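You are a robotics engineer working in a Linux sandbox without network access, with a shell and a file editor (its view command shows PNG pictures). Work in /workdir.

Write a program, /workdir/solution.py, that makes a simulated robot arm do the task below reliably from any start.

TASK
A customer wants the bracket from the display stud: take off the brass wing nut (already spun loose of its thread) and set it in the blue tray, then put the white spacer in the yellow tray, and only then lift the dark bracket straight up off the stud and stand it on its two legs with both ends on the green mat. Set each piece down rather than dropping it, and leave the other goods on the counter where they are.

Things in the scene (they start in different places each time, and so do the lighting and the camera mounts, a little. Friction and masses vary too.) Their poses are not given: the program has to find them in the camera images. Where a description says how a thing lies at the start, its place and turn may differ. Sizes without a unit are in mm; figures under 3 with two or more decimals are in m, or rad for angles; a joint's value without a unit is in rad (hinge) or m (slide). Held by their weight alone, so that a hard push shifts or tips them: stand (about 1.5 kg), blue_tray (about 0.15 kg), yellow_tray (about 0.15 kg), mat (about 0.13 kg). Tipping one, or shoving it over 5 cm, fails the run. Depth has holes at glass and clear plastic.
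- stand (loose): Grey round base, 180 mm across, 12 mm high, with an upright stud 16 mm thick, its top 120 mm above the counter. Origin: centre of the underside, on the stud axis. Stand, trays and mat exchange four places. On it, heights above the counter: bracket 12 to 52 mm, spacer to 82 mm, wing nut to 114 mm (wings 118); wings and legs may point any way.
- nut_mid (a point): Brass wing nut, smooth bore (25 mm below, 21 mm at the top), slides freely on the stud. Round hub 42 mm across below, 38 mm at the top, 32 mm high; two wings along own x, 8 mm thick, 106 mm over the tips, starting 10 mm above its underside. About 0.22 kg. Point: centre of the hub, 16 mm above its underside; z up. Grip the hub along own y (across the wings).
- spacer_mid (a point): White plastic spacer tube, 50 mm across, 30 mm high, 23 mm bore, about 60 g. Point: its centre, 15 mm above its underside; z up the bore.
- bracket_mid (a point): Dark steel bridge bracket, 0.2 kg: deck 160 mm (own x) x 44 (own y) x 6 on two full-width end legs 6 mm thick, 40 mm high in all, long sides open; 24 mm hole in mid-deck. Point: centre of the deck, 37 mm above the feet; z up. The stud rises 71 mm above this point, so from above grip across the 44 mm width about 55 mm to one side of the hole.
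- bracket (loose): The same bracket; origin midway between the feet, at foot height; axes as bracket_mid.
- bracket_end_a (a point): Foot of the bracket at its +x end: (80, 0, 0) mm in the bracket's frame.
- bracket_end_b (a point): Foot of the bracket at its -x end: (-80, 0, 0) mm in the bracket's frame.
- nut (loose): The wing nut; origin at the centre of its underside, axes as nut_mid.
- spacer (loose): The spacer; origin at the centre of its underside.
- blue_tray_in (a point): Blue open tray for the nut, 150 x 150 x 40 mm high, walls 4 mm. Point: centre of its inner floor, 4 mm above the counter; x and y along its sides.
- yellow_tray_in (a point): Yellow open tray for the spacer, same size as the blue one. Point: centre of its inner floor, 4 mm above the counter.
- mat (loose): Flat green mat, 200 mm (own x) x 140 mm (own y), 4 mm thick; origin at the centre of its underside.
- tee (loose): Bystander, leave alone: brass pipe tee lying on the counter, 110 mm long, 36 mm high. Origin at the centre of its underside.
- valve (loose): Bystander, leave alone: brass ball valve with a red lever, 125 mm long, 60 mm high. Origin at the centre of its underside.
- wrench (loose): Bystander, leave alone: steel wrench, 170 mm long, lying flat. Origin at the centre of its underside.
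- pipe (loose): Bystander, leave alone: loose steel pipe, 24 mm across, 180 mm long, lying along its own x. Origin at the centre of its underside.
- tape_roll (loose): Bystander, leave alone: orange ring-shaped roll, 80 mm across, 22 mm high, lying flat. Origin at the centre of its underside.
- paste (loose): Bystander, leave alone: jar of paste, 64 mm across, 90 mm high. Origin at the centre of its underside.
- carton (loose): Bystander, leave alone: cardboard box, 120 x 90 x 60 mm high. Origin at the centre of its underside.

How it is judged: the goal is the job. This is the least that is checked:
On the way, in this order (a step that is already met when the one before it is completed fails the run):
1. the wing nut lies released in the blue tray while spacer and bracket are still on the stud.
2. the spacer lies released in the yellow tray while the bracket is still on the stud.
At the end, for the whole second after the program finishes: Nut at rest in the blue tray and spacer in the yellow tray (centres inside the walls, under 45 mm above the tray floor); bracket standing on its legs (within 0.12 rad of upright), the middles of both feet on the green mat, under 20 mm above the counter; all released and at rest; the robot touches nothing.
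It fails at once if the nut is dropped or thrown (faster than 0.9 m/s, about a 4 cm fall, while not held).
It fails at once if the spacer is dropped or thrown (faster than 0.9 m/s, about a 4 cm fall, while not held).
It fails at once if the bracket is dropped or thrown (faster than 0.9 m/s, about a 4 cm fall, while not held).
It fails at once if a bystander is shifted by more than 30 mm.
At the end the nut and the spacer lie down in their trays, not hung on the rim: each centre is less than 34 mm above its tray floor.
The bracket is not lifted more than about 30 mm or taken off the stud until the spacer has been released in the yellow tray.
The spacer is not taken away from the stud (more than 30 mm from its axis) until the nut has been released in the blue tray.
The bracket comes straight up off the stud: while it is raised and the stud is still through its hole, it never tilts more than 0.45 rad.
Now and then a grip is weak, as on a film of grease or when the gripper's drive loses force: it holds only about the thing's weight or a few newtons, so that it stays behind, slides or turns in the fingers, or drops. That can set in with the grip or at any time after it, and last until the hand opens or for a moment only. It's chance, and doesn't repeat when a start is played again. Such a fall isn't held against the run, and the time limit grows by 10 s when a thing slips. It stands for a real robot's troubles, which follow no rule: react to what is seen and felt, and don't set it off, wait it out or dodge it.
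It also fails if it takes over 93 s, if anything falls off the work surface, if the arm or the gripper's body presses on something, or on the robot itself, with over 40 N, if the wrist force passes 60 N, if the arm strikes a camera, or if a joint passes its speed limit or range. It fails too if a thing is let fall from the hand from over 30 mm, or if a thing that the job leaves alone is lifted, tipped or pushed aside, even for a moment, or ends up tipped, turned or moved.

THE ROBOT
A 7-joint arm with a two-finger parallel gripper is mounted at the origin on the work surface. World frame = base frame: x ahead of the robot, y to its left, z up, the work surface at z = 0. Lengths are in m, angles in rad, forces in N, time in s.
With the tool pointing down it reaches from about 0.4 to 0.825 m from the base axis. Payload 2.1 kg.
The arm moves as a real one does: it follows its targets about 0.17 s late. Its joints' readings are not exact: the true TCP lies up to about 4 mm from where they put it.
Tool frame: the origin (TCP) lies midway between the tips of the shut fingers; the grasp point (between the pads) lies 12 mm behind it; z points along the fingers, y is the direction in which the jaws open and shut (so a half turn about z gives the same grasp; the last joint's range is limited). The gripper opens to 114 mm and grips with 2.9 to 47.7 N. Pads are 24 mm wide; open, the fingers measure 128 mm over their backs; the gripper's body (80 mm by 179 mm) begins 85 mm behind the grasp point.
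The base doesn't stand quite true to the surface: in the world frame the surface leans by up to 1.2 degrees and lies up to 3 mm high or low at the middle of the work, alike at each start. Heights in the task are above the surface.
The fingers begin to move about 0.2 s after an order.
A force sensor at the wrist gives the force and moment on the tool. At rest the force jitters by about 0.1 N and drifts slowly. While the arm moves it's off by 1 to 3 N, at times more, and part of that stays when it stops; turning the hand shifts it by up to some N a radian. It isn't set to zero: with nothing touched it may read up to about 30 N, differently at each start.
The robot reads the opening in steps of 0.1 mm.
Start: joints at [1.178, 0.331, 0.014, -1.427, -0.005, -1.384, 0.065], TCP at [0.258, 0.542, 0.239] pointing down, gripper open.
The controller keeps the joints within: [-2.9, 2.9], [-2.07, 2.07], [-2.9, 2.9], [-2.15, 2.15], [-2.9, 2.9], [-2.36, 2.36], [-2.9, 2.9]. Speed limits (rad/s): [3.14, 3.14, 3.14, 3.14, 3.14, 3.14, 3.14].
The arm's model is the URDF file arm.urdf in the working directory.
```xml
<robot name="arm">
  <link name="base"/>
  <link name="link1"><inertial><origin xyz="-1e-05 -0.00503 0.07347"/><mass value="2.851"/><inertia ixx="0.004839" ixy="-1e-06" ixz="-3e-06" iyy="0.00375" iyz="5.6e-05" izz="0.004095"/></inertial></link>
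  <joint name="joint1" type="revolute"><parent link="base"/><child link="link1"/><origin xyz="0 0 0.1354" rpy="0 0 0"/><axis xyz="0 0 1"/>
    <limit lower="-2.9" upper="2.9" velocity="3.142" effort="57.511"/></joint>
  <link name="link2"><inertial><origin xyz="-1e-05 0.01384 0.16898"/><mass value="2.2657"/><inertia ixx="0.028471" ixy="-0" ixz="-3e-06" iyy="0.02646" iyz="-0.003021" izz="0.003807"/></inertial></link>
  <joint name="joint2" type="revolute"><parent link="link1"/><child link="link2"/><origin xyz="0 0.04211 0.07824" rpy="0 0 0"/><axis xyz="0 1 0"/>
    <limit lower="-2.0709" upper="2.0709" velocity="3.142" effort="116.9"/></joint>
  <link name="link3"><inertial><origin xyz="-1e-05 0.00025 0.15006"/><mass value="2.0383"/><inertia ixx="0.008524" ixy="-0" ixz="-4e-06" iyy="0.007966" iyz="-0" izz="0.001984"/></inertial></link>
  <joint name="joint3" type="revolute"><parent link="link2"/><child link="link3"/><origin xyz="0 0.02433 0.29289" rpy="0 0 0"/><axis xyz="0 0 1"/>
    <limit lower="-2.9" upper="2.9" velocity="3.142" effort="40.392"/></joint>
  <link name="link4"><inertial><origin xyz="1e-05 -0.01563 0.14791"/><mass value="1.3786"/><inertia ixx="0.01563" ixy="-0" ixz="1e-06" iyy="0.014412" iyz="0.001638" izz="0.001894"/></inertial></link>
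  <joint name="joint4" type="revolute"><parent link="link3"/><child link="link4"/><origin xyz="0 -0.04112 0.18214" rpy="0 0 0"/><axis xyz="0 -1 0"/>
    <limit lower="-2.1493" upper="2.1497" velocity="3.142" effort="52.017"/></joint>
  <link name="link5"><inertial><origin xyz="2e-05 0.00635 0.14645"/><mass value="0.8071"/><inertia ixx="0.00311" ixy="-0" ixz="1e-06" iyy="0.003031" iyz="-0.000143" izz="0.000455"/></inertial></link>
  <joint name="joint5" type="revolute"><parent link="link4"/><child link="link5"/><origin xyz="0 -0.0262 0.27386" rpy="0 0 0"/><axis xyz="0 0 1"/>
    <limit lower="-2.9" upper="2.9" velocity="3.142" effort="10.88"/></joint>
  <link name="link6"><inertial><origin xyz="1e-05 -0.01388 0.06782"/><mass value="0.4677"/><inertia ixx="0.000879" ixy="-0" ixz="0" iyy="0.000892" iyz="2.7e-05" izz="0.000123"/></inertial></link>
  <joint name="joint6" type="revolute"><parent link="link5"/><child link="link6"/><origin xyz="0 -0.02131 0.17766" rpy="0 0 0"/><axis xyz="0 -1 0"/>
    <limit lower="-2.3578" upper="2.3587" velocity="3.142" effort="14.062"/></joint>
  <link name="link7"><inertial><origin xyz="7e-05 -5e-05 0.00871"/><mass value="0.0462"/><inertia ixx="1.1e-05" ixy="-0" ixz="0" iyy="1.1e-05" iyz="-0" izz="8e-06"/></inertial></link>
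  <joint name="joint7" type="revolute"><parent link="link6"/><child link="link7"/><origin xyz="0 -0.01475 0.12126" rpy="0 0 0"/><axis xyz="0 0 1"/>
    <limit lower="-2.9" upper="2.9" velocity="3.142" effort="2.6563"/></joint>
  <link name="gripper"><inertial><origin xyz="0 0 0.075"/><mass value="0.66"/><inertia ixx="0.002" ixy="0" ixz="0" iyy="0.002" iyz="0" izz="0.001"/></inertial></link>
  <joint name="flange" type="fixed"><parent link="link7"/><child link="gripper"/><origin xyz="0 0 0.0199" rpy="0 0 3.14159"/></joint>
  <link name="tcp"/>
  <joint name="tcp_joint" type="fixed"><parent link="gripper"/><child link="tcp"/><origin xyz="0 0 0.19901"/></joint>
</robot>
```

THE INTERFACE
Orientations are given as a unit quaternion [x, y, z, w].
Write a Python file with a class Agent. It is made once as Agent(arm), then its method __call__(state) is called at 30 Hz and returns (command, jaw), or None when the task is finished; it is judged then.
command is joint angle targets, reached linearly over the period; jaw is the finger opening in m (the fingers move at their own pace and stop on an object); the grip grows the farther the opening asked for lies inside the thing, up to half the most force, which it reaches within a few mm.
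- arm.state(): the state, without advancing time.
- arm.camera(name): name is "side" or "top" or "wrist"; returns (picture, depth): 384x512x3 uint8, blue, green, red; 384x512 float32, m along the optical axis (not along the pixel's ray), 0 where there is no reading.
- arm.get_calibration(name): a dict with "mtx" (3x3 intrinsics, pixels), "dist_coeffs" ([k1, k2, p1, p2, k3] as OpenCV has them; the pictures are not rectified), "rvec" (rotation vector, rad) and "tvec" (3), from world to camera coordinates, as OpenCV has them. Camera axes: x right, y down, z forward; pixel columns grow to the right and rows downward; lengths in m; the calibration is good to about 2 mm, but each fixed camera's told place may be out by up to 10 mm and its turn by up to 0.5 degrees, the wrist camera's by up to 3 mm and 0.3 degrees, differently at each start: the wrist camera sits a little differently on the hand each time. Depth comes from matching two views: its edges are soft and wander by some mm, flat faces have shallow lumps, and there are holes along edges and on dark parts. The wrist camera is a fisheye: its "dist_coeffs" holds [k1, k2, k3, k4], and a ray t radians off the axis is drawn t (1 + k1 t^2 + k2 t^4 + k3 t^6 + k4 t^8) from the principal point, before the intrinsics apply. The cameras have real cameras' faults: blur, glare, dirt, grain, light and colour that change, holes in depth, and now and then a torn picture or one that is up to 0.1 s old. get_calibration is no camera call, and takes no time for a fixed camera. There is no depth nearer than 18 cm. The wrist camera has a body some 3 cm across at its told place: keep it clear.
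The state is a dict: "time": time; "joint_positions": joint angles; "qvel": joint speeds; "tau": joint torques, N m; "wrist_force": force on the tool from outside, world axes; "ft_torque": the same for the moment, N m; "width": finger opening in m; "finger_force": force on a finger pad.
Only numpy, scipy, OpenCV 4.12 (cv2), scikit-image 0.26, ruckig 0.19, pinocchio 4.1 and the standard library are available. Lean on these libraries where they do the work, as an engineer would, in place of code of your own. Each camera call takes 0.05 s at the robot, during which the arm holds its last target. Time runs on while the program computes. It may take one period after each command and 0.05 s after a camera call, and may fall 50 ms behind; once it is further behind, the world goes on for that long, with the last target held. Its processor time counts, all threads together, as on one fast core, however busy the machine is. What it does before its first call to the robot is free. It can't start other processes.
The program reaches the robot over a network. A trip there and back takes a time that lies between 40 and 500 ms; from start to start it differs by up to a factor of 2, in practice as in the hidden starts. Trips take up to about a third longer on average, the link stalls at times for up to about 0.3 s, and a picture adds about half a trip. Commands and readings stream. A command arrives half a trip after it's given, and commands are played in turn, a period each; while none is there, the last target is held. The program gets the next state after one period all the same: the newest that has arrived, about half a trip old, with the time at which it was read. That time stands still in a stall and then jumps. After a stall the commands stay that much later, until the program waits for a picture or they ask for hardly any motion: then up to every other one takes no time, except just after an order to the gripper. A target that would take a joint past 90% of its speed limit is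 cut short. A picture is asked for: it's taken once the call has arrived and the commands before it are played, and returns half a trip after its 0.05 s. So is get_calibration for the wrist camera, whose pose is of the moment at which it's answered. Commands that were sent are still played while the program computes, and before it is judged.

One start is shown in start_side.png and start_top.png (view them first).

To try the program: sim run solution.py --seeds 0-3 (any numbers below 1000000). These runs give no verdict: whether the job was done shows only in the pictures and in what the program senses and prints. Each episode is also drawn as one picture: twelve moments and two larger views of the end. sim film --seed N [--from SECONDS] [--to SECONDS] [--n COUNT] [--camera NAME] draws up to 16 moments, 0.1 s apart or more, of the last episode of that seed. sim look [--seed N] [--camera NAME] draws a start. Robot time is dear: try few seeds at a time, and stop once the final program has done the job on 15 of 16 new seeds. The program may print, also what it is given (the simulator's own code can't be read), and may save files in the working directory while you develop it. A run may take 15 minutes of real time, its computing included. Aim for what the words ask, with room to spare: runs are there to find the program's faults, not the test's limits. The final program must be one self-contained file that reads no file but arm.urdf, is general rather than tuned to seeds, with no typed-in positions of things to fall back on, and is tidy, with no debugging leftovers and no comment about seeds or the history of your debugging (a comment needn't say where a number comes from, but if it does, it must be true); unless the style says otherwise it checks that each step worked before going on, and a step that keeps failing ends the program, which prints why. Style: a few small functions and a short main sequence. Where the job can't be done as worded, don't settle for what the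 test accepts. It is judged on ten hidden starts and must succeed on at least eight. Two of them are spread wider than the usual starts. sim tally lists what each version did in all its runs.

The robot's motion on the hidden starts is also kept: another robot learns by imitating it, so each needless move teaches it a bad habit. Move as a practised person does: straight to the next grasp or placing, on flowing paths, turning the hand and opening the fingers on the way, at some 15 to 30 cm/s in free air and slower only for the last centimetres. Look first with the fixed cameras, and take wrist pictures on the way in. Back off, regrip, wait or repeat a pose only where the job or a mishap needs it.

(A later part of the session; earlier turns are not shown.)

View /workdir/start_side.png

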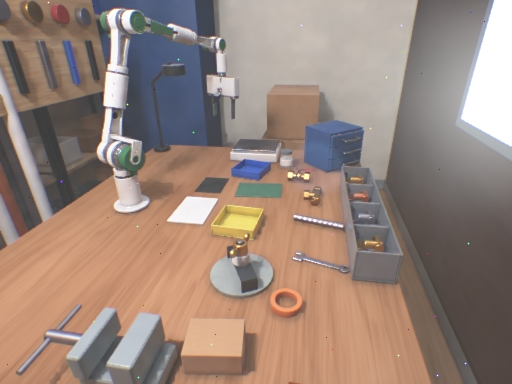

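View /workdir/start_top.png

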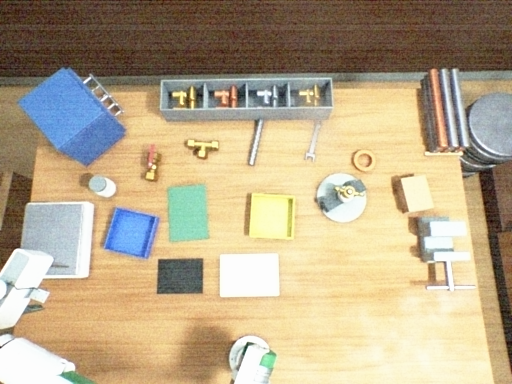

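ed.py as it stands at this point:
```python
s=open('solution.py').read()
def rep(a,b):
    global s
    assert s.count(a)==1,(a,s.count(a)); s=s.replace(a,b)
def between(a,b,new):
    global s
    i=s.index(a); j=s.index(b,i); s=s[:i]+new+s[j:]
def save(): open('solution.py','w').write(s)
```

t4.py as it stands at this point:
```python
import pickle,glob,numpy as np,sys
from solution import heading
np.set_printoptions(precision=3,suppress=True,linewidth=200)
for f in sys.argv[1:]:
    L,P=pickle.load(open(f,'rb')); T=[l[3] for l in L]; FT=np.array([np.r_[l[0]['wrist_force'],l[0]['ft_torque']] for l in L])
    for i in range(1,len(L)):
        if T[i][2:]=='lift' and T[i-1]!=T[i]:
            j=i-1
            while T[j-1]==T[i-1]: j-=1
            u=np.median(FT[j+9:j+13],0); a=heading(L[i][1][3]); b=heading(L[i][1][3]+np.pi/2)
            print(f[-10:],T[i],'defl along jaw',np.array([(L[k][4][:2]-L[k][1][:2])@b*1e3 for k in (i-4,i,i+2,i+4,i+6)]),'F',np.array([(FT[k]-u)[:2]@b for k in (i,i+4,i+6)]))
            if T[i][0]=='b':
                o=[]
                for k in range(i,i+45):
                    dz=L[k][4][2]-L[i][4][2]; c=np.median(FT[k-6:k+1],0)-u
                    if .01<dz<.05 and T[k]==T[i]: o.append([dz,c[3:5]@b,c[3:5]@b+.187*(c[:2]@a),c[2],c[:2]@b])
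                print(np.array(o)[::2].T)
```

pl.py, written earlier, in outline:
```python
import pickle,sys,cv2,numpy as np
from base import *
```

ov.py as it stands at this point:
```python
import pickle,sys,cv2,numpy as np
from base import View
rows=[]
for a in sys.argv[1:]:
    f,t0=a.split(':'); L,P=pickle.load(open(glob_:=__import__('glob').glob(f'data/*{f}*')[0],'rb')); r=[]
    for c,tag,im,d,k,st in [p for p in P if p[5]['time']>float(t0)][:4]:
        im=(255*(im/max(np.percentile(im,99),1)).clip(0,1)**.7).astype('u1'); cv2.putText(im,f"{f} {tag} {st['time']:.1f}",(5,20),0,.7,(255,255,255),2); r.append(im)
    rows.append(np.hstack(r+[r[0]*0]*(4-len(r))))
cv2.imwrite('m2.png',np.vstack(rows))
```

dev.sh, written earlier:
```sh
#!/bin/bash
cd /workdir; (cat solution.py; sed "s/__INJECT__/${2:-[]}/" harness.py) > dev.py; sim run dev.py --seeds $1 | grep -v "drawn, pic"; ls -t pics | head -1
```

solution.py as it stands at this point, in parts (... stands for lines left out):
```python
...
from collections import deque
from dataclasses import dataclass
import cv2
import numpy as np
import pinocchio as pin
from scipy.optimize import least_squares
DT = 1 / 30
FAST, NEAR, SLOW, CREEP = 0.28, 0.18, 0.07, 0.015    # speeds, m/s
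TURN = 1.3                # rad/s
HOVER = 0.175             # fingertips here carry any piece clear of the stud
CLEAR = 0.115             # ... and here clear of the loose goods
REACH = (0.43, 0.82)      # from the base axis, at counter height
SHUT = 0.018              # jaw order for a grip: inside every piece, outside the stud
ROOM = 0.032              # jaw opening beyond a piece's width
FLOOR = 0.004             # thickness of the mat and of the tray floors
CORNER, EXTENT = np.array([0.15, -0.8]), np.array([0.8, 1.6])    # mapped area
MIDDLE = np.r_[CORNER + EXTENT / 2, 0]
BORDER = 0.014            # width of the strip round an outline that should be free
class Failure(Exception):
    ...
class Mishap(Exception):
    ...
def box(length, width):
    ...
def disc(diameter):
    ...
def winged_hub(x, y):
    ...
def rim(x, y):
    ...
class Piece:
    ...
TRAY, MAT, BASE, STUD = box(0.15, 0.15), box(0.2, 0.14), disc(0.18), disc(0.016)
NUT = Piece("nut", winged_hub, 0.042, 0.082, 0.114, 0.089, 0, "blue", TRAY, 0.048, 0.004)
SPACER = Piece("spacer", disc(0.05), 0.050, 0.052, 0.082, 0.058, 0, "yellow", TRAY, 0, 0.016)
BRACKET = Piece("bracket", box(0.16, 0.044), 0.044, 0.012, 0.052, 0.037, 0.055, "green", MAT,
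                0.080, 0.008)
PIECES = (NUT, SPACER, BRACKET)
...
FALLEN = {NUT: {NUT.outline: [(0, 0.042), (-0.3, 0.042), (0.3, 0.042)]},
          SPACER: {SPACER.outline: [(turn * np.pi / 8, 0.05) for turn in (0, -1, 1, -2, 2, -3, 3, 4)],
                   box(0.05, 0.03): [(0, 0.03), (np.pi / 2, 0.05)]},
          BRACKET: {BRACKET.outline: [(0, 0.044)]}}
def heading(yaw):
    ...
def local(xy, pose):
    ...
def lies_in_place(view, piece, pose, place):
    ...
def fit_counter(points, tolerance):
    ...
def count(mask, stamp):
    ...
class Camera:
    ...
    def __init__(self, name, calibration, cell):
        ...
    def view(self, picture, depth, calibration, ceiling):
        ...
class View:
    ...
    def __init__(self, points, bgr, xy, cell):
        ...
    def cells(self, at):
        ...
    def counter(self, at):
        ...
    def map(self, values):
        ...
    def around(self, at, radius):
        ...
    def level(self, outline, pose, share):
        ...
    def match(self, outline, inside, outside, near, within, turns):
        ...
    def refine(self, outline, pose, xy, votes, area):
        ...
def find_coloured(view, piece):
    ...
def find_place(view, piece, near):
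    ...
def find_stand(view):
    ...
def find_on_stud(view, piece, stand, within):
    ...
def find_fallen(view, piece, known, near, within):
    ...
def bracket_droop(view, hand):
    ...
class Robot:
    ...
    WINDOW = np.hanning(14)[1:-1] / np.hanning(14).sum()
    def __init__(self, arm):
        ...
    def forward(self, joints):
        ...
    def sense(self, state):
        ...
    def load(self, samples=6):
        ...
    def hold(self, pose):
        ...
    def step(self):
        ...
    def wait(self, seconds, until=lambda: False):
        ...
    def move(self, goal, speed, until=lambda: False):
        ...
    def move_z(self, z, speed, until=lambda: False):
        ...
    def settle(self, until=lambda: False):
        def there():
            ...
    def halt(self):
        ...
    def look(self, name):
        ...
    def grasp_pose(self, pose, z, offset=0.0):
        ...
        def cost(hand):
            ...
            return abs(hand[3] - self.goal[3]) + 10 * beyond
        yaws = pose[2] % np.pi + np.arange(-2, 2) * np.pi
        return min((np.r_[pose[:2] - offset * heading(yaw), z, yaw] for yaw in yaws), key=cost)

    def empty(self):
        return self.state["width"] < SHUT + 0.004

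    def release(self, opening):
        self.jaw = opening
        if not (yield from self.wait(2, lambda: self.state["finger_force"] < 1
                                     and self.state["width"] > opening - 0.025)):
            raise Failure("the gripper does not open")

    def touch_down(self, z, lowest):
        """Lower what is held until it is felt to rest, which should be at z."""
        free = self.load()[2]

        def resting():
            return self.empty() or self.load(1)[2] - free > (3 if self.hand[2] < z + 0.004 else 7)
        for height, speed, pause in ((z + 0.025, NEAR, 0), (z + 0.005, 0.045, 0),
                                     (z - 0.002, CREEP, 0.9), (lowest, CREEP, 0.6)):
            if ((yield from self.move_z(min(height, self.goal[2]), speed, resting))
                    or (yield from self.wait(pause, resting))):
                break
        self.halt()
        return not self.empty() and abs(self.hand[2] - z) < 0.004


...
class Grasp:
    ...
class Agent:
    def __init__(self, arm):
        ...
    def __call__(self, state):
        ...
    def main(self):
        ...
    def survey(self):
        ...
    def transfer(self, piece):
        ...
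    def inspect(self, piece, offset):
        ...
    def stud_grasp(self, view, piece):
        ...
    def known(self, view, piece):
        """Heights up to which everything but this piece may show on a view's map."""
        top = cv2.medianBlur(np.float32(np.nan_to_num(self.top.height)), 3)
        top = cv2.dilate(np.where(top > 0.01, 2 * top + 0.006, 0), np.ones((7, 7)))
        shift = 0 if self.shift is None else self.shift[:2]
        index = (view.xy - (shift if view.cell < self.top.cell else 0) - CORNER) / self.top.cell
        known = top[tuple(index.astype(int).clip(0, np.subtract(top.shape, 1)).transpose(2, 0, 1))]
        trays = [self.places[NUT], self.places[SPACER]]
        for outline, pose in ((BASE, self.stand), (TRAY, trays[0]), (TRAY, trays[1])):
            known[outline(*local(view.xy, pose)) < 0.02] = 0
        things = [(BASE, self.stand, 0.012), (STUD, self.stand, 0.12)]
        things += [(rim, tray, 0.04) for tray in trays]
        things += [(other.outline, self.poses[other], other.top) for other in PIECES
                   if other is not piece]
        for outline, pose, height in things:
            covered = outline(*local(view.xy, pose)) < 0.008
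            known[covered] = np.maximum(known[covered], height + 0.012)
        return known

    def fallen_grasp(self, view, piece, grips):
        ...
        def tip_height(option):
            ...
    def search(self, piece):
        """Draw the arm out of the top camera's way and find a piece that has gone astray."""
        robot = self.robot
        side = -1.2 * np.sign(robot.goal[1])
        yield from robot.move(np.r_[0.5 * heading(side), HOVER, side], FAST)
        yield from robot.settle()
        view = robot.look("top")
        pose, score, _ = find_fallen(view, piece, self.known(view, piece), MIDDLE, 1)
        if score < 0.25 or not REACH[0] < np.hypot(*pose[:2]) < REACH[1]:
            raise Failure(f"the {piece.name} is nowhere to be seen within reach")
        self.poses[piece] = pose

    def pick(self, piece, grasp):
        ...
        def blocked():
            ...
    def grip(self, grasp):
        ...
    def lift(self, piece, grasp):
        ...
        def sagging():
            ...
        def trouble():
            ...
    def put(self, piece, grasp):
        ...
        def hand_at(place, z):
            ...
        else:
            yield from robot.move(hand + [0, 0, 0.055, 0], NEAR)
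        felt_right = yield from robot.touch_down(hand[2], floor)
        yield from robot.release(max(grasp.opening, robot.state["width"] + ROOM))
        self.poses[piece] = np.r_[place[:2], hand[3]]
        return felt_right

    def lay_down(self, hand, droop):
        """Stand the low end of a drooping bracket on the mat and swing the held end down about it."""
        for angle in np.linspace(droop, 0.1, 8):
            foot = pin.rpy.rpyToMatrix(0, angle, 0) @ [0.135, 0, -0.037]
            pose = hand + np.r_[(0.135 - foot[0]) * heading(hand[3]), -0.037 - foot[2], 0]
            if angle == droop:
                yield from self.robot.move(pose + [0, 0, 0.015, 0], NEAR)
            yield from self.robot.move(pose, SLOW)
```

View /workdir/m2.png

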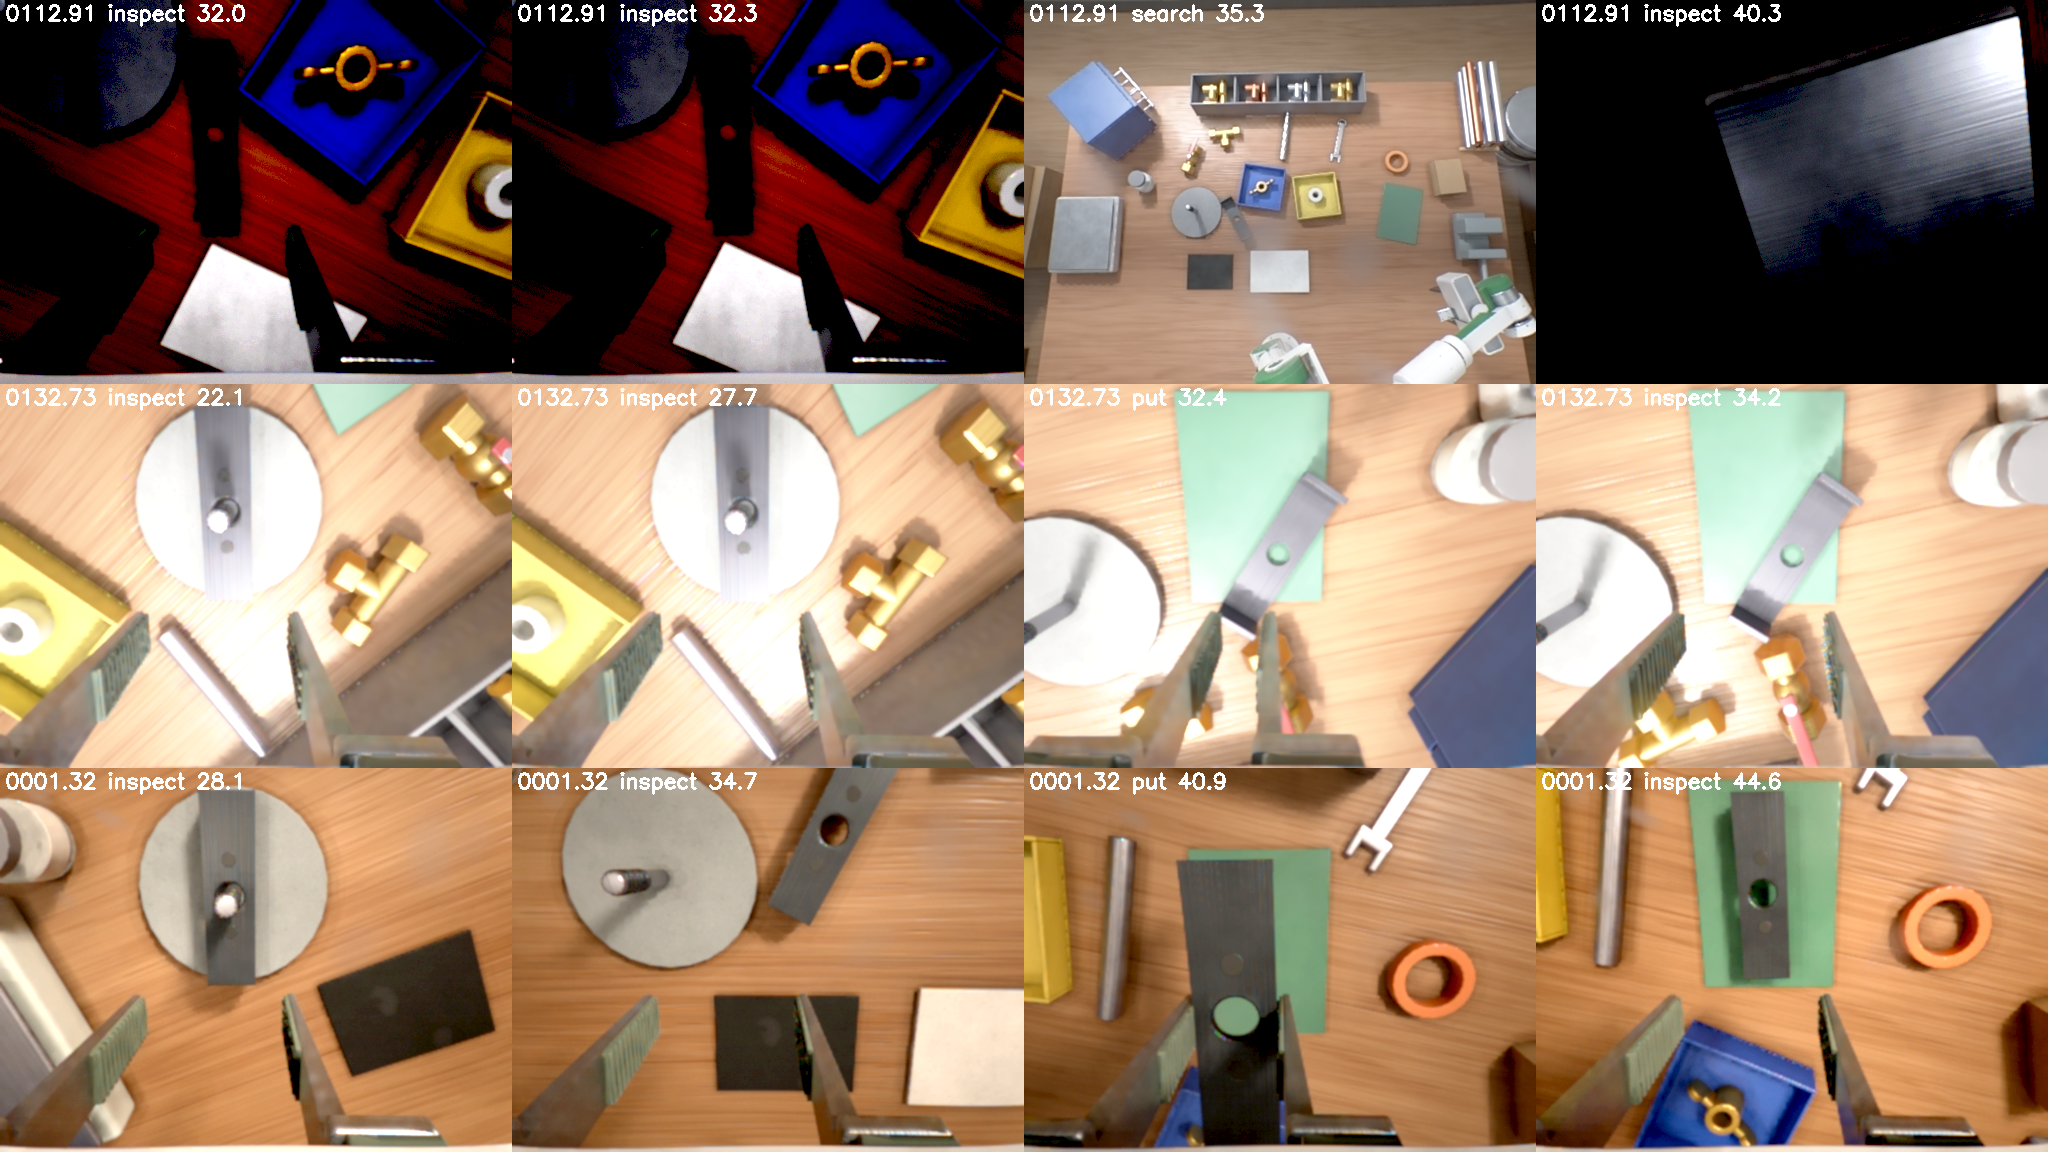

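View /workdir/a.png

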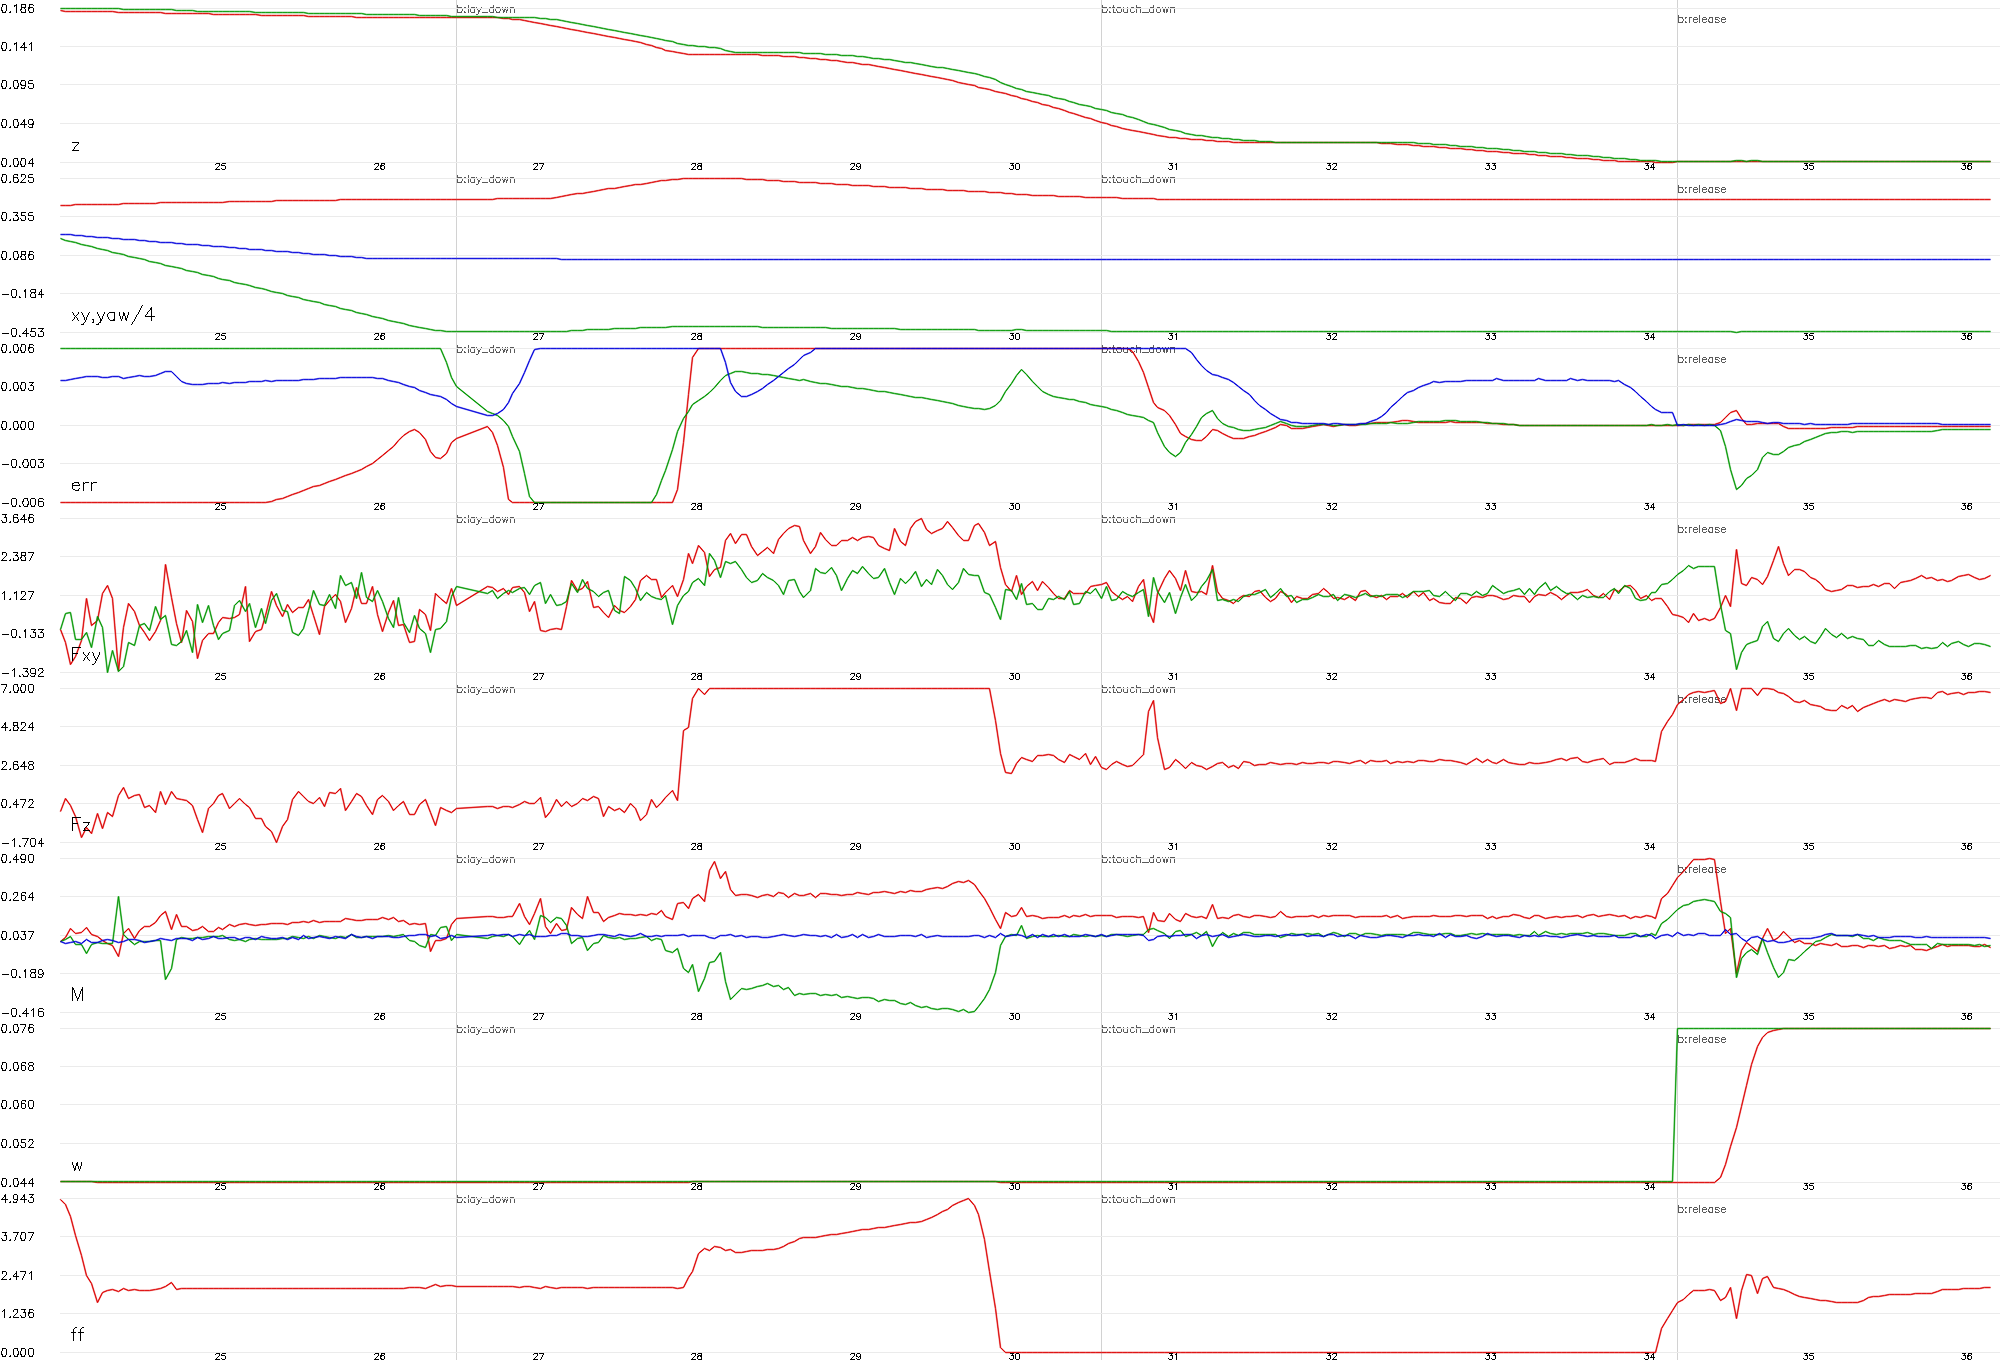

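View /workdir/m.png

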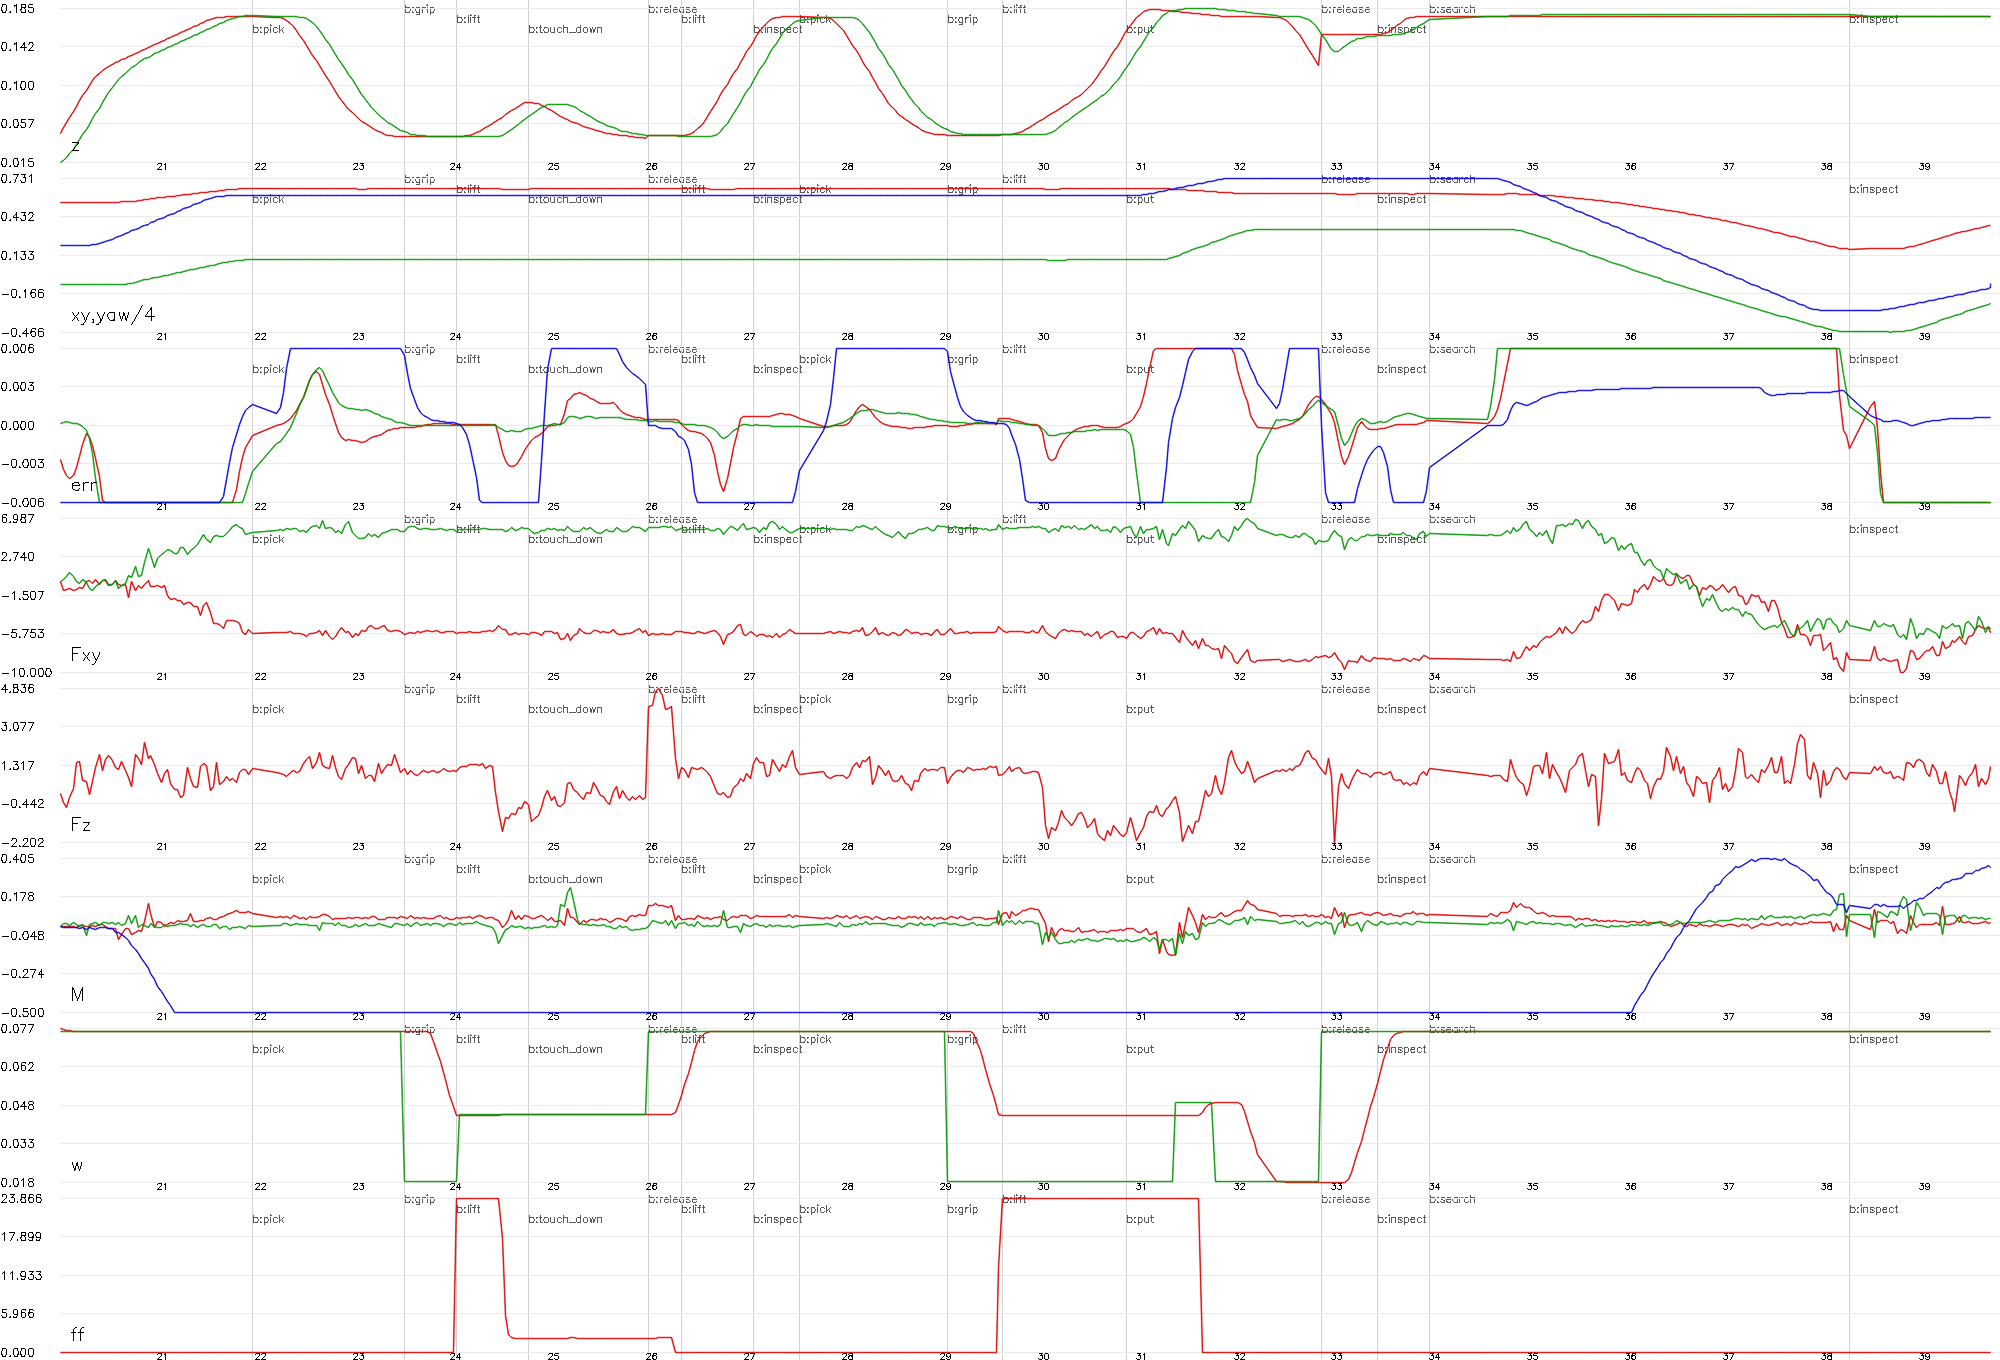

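```bash
cd /workdir; python3 - <<'E'
from ed import *
rep('''        top = cv2.medianBlur(np.float32(np.nan_to_num(self.top.height)), 3)
''','''        unseen = cv2.blur(np.float32(np.isnan(self.top.height)), (7, 7)) > 0.7
        top = cv2.medianBlur(np.float32(np.nan_to_num(self.top.height) + unseen), 3)
''')
between("    def release","    def touch_down",'''    def release(self, opening):
        self.jaw, loose = opening, min(self.state["width"] + 0.003, opening - 0.003)
        if not (yield from self.wait(2, lambda: self.state["width"] > loose)):
            raise Failure("the gripper does not open")

''')
rep('f"the {piece.name} is nowhere to be seen within reach"','f"the {piece.name} is not to be seen within reach, lying so that it can be used"')
between("    def lay_down","XXXX" if 0 else "            yield from self.robot.move(pose, SLOW)",'''    def lay_down(self, hand, droop):
        """Stand the low end of a drooping bracket on the mat and swing the held end down about it."""
        for angle in np.linspace(droop, 0.1, 8):
            foot = pin.rpy.rpyToMatrix(0, angle, 0) @ [0.135, 0, -0.037]
            pose = hand + np.r_[(0.135 - foot[0]) * heading(hand[3]), -0.037 - foot[2], 0]
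            if angle == droop:
                yield from self.robot.move(pose + [0, 0, 0.02, 0], NEAR)
                yield from self.robot.touch_down(pose[2], pose[2] - 0.003)
                slid = self.robot.goal[2] - pose[2]
            pose[2] += (slid + 0.002) * np.sin(angle) / np.sin(droop)
''')
save()
E
./dev.sh 100-107
```

```text
seed 100: ran (33.95 s, 0.36 s of it while the program computed)
  peaks (forces smoothed over 0.04 s; joint_speed as a share of its limit): {'wrist_N': 9.84, 'joint_speed': 0.3}
  printed:
    The nut is in its place.
    The spacer is in its place.
    The bracket is in its place.
    data/run_1799220476.51.pkl
seed 101: ran (37.39 s, 0.39 s of it while the program computed)
  peaks (forces smoothed over 0.04 s; joint_speed as a share of its limit): {'wrist_N': 7.17, 'joint_speed': 0.39}
  printed:
    The nut is in its place.
    The spacer is in its place.
    The bracket did not come up properly.
    The bracket is in its place.
    data/run_1799220533.07.pkl
seed 102: ran (31.93 s, 0.38 s of it while the program computed)
  peaks (forces smoothed over 0.04 s; joint_speed as a share of its limit): {'wrist_N': 5.44, 'joint_speed': 0.38}
  printed:
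    The nut is in its place.
    The spacer is in its place.
    The bracket is in its place.
    data/run_1799220466.52.pkl
seed 103: ran (33.32 s, 0.42 s of it while the program computed)
  peaks (forces smoothed over 0.04 s; joint_speed as a share of its limit): {'wrist_N': 10.91, 'joint_speed': 0.28}
  printed:
    The nut is in its place.
    The spacer is in its place.
    The bracket is in its place.
    data/run_1799220483.81.pkl
seed 104: ran (34.68 s, 0.36 s of it while the program computed)
  peaks (forces smoothed over 0.04 s; joint_speed as a share of its limit): {'wrist_N': 13.08, 'joint_speed': 0.47}
  printed:
    The nut is in its place.
    The spacer is in its place.
    The bracket is in its place.
    data/run_1799220693.99.pkl
seed 105: ran (35.27 s, 0.37 s of it while the program computed)
  peaks (forces smoothed over 0.04 s; joint_speed as a share of its limit): {'wrist_N': 8.26, 'joint_speed': 0.26}
  printed:
    The nut is in its place.
    The spacer is in its place.
    The bracket is in its place.
    data/run_1799220711.74.pkl
seed 106: ran (39.93 s, 0.44 s of it while the program computed)
  peaks (forces smoothed over 0.04 s; joint_speed as a share of its limit): {'wrist_N': 10.04, 'joint_speed': 0.39}
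  printed:
    The nut fell on the way.
    The nut is in its place.
    The spacer is in its place.
    The bracket is in its place.
    data/run_1799220868.68.pkl
seed 107: ran (39.1 s, 0.45 s of it while the program computed)
  peaks (forces smoothed over 0.04 s; joint_speed as a share of its limit): {'wrist_N': 6.42, 'joint_speed': 0.49}
  printed:
    The nut is in its place.
    The spacer is in its place.
    The bracket did not come up properly.
    The bracket is in its place.
    data/run_1799220801.01.pkl
8 run
film_32_107.png
```

```bash
cd /workdir; python3 t4.py data/run_1799220533*.pkl data/run_1799220801*.pkl | grep -A5 b:lift; cat > pl2.py <<'E'
import pickle,sys,cv2,numpy as np,glob
from pl import plot
o=[]
for a in sys.argv[1:]:
    f,t0,t1=a.split(':'); L,P=pickle.load(open(glob.glob(f'data/*{f}*')[0],'rb')); L=[l for l in L if float(t0)<l[0]['time']<float(t1)]
    g=lambda k:np.array([l[0][k] for l in L]); t=g('time'); F=g('wrist_force'); M=g('ft_torque'); F-=F[0]; M-=M[0]
    o.append(plot([('z',[[l[1][2],l[4][2]] for l in L]),('F',np.clip(F,-6,6)),('M',np.clip(M,-.4,.4)),('w,ff',np.c_[g('width')*1e3,g('finger_force')])],t,[l[3] for l in L],H=130))
cv2.imwrite('m.png',np.vstack(o))
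E
python3 - <<'E'
import pickle,glob
for f in ['0533','0801','0868']:
    L,P=pickle.load(open(glob.glob(f'data/run_179922{f}*')[0],'rb')); print([(l[3],round(l[0]['time'],1)) for l,m in zip(L[1:],L) if l[3]!=m[3] and 'grip' in l[3]])
E
python3 pl2.py 0533.07:21:31 0801.01:22:32 0868.68:3:13; python3 ov.py 0868.68:1
```

View /workdir/m.png

View /workdir/m2.png

```text
533.07.pkl b:lift defl along jaw [ 0.072 -0.678 -0.602 -0.366 -0.281] F [ 0.489 -0.233 -0.406]
[[ 0.012  0.026  0.025  0.024  0.024  0.024  0.025]
 [-0.012  0.013  0.012  0.012  0.009  0.004  0.001]
 [-0.033 -0.01  -0.004  0.002  0.02   0.017  0.027]
 [-1.02  -0.205 -0.204 -0.184 -0.204 -0.24  -0.29 ]
 [-0.259 -0.084 -0.064  0.039  0.041  0.031 -0.037]]
533.07.pkl b:lift defl along jaw [0.539 1.014 1.131 0.968 0.685] F [0.099 0.154 0.106]
[[ 0.014  0.026]
 [ 0.005  0.006]
 [-0.001 -0.037]
 [-1.19  -1.19 ]
 [-0.093 -0.185]]
533.07.pkl b:lift defl along jaw [0.172 0.189 0.168 0.123 0.06 ] F [0.187 0.17  0.251]
[[ 0.012  0.018  0.023  0.028  0.033  0.038  0.043  0.05 ]
 [ 0.047  0.076  0.09   0.108  0.113  0.119  0.127  0.136]
 [ 0.165  0.186  0.166  0.131  0.091  0.097  0.13   0.153]
 [-2.586 -2.759 -2.586 -2.609 -2.609 -2.453 -2.572 -2.366]
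 [ 0.013  0.095  0.216  0.127  0.223  0.223  0.189  0.029]]
--
801.01.pkl b:lift defl along jaw [-0.06  -0.12  -0.103 -0.069 -0.095] F [0.14  0.085 0.358]
[[ 0.012  0.029  0.029  0.029  0.029  0.029]
 [-0.014 -0.006 -0.007 -0.006 -0.005 -0.003]
 [-0.024  0.036  0.022  0.038  0.039  0.04 ]
 [-0.937 -0.171 -0.172 -0.123 -0.123 -0.19 ]
 [-0.07   0.075  0.002  0.078  0.078  0.078]]
801.01.pkl b:lift defl along jaw [ 0.076 -0.643 -0.789 -0.893 -0.887] F [-0.068 -0.037  0.057]
[[ 0.012  0.023  0.035]
 [ 0.001 -0.005 -0.006]
 [-0.037 -0.034 -0.002]
 [-0.856 -0.889 -0.574]
 [ 0.033  0.089  0.214]]
801.01.pkl b:lift defl along jaw [-0.069 -0.702 -0.61  -0.436 -0.22 ] F [ 0.021 -0.152 -0.245]
[[ 0.011  0.017  0.021  0.027  0.032  0.036  0.042  0.048]
 [ 0.27   0.233  0.191  0.144  0.126  0.114  0.113  0.112]
 [ 0.097  0.058  0.091  0.073  0.054  0.152  0.147  0.16 ]
 [-3.065 -2.771 -2.474 -2.425 -2.185 -2.185 -2.185 -2.195]
 [-1.818 -1.656 -1.203 -1.174 -0.973 -0.823 -0.17  -0.028]]
[('n:grip', 5.2), ('s:grip', 13.5), ('b:grip', 24.2), ('b:grip', 28.5)]
[('n:grip', 5.3), ('s:grip', 13.3), ('b:grip', 25.4), ('b:grip', 29.8)]
[('n:grip', 5.6), ('n:grip', 9.0), ('s:grip', 21.4), ('b:grip', 31.5)]
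```

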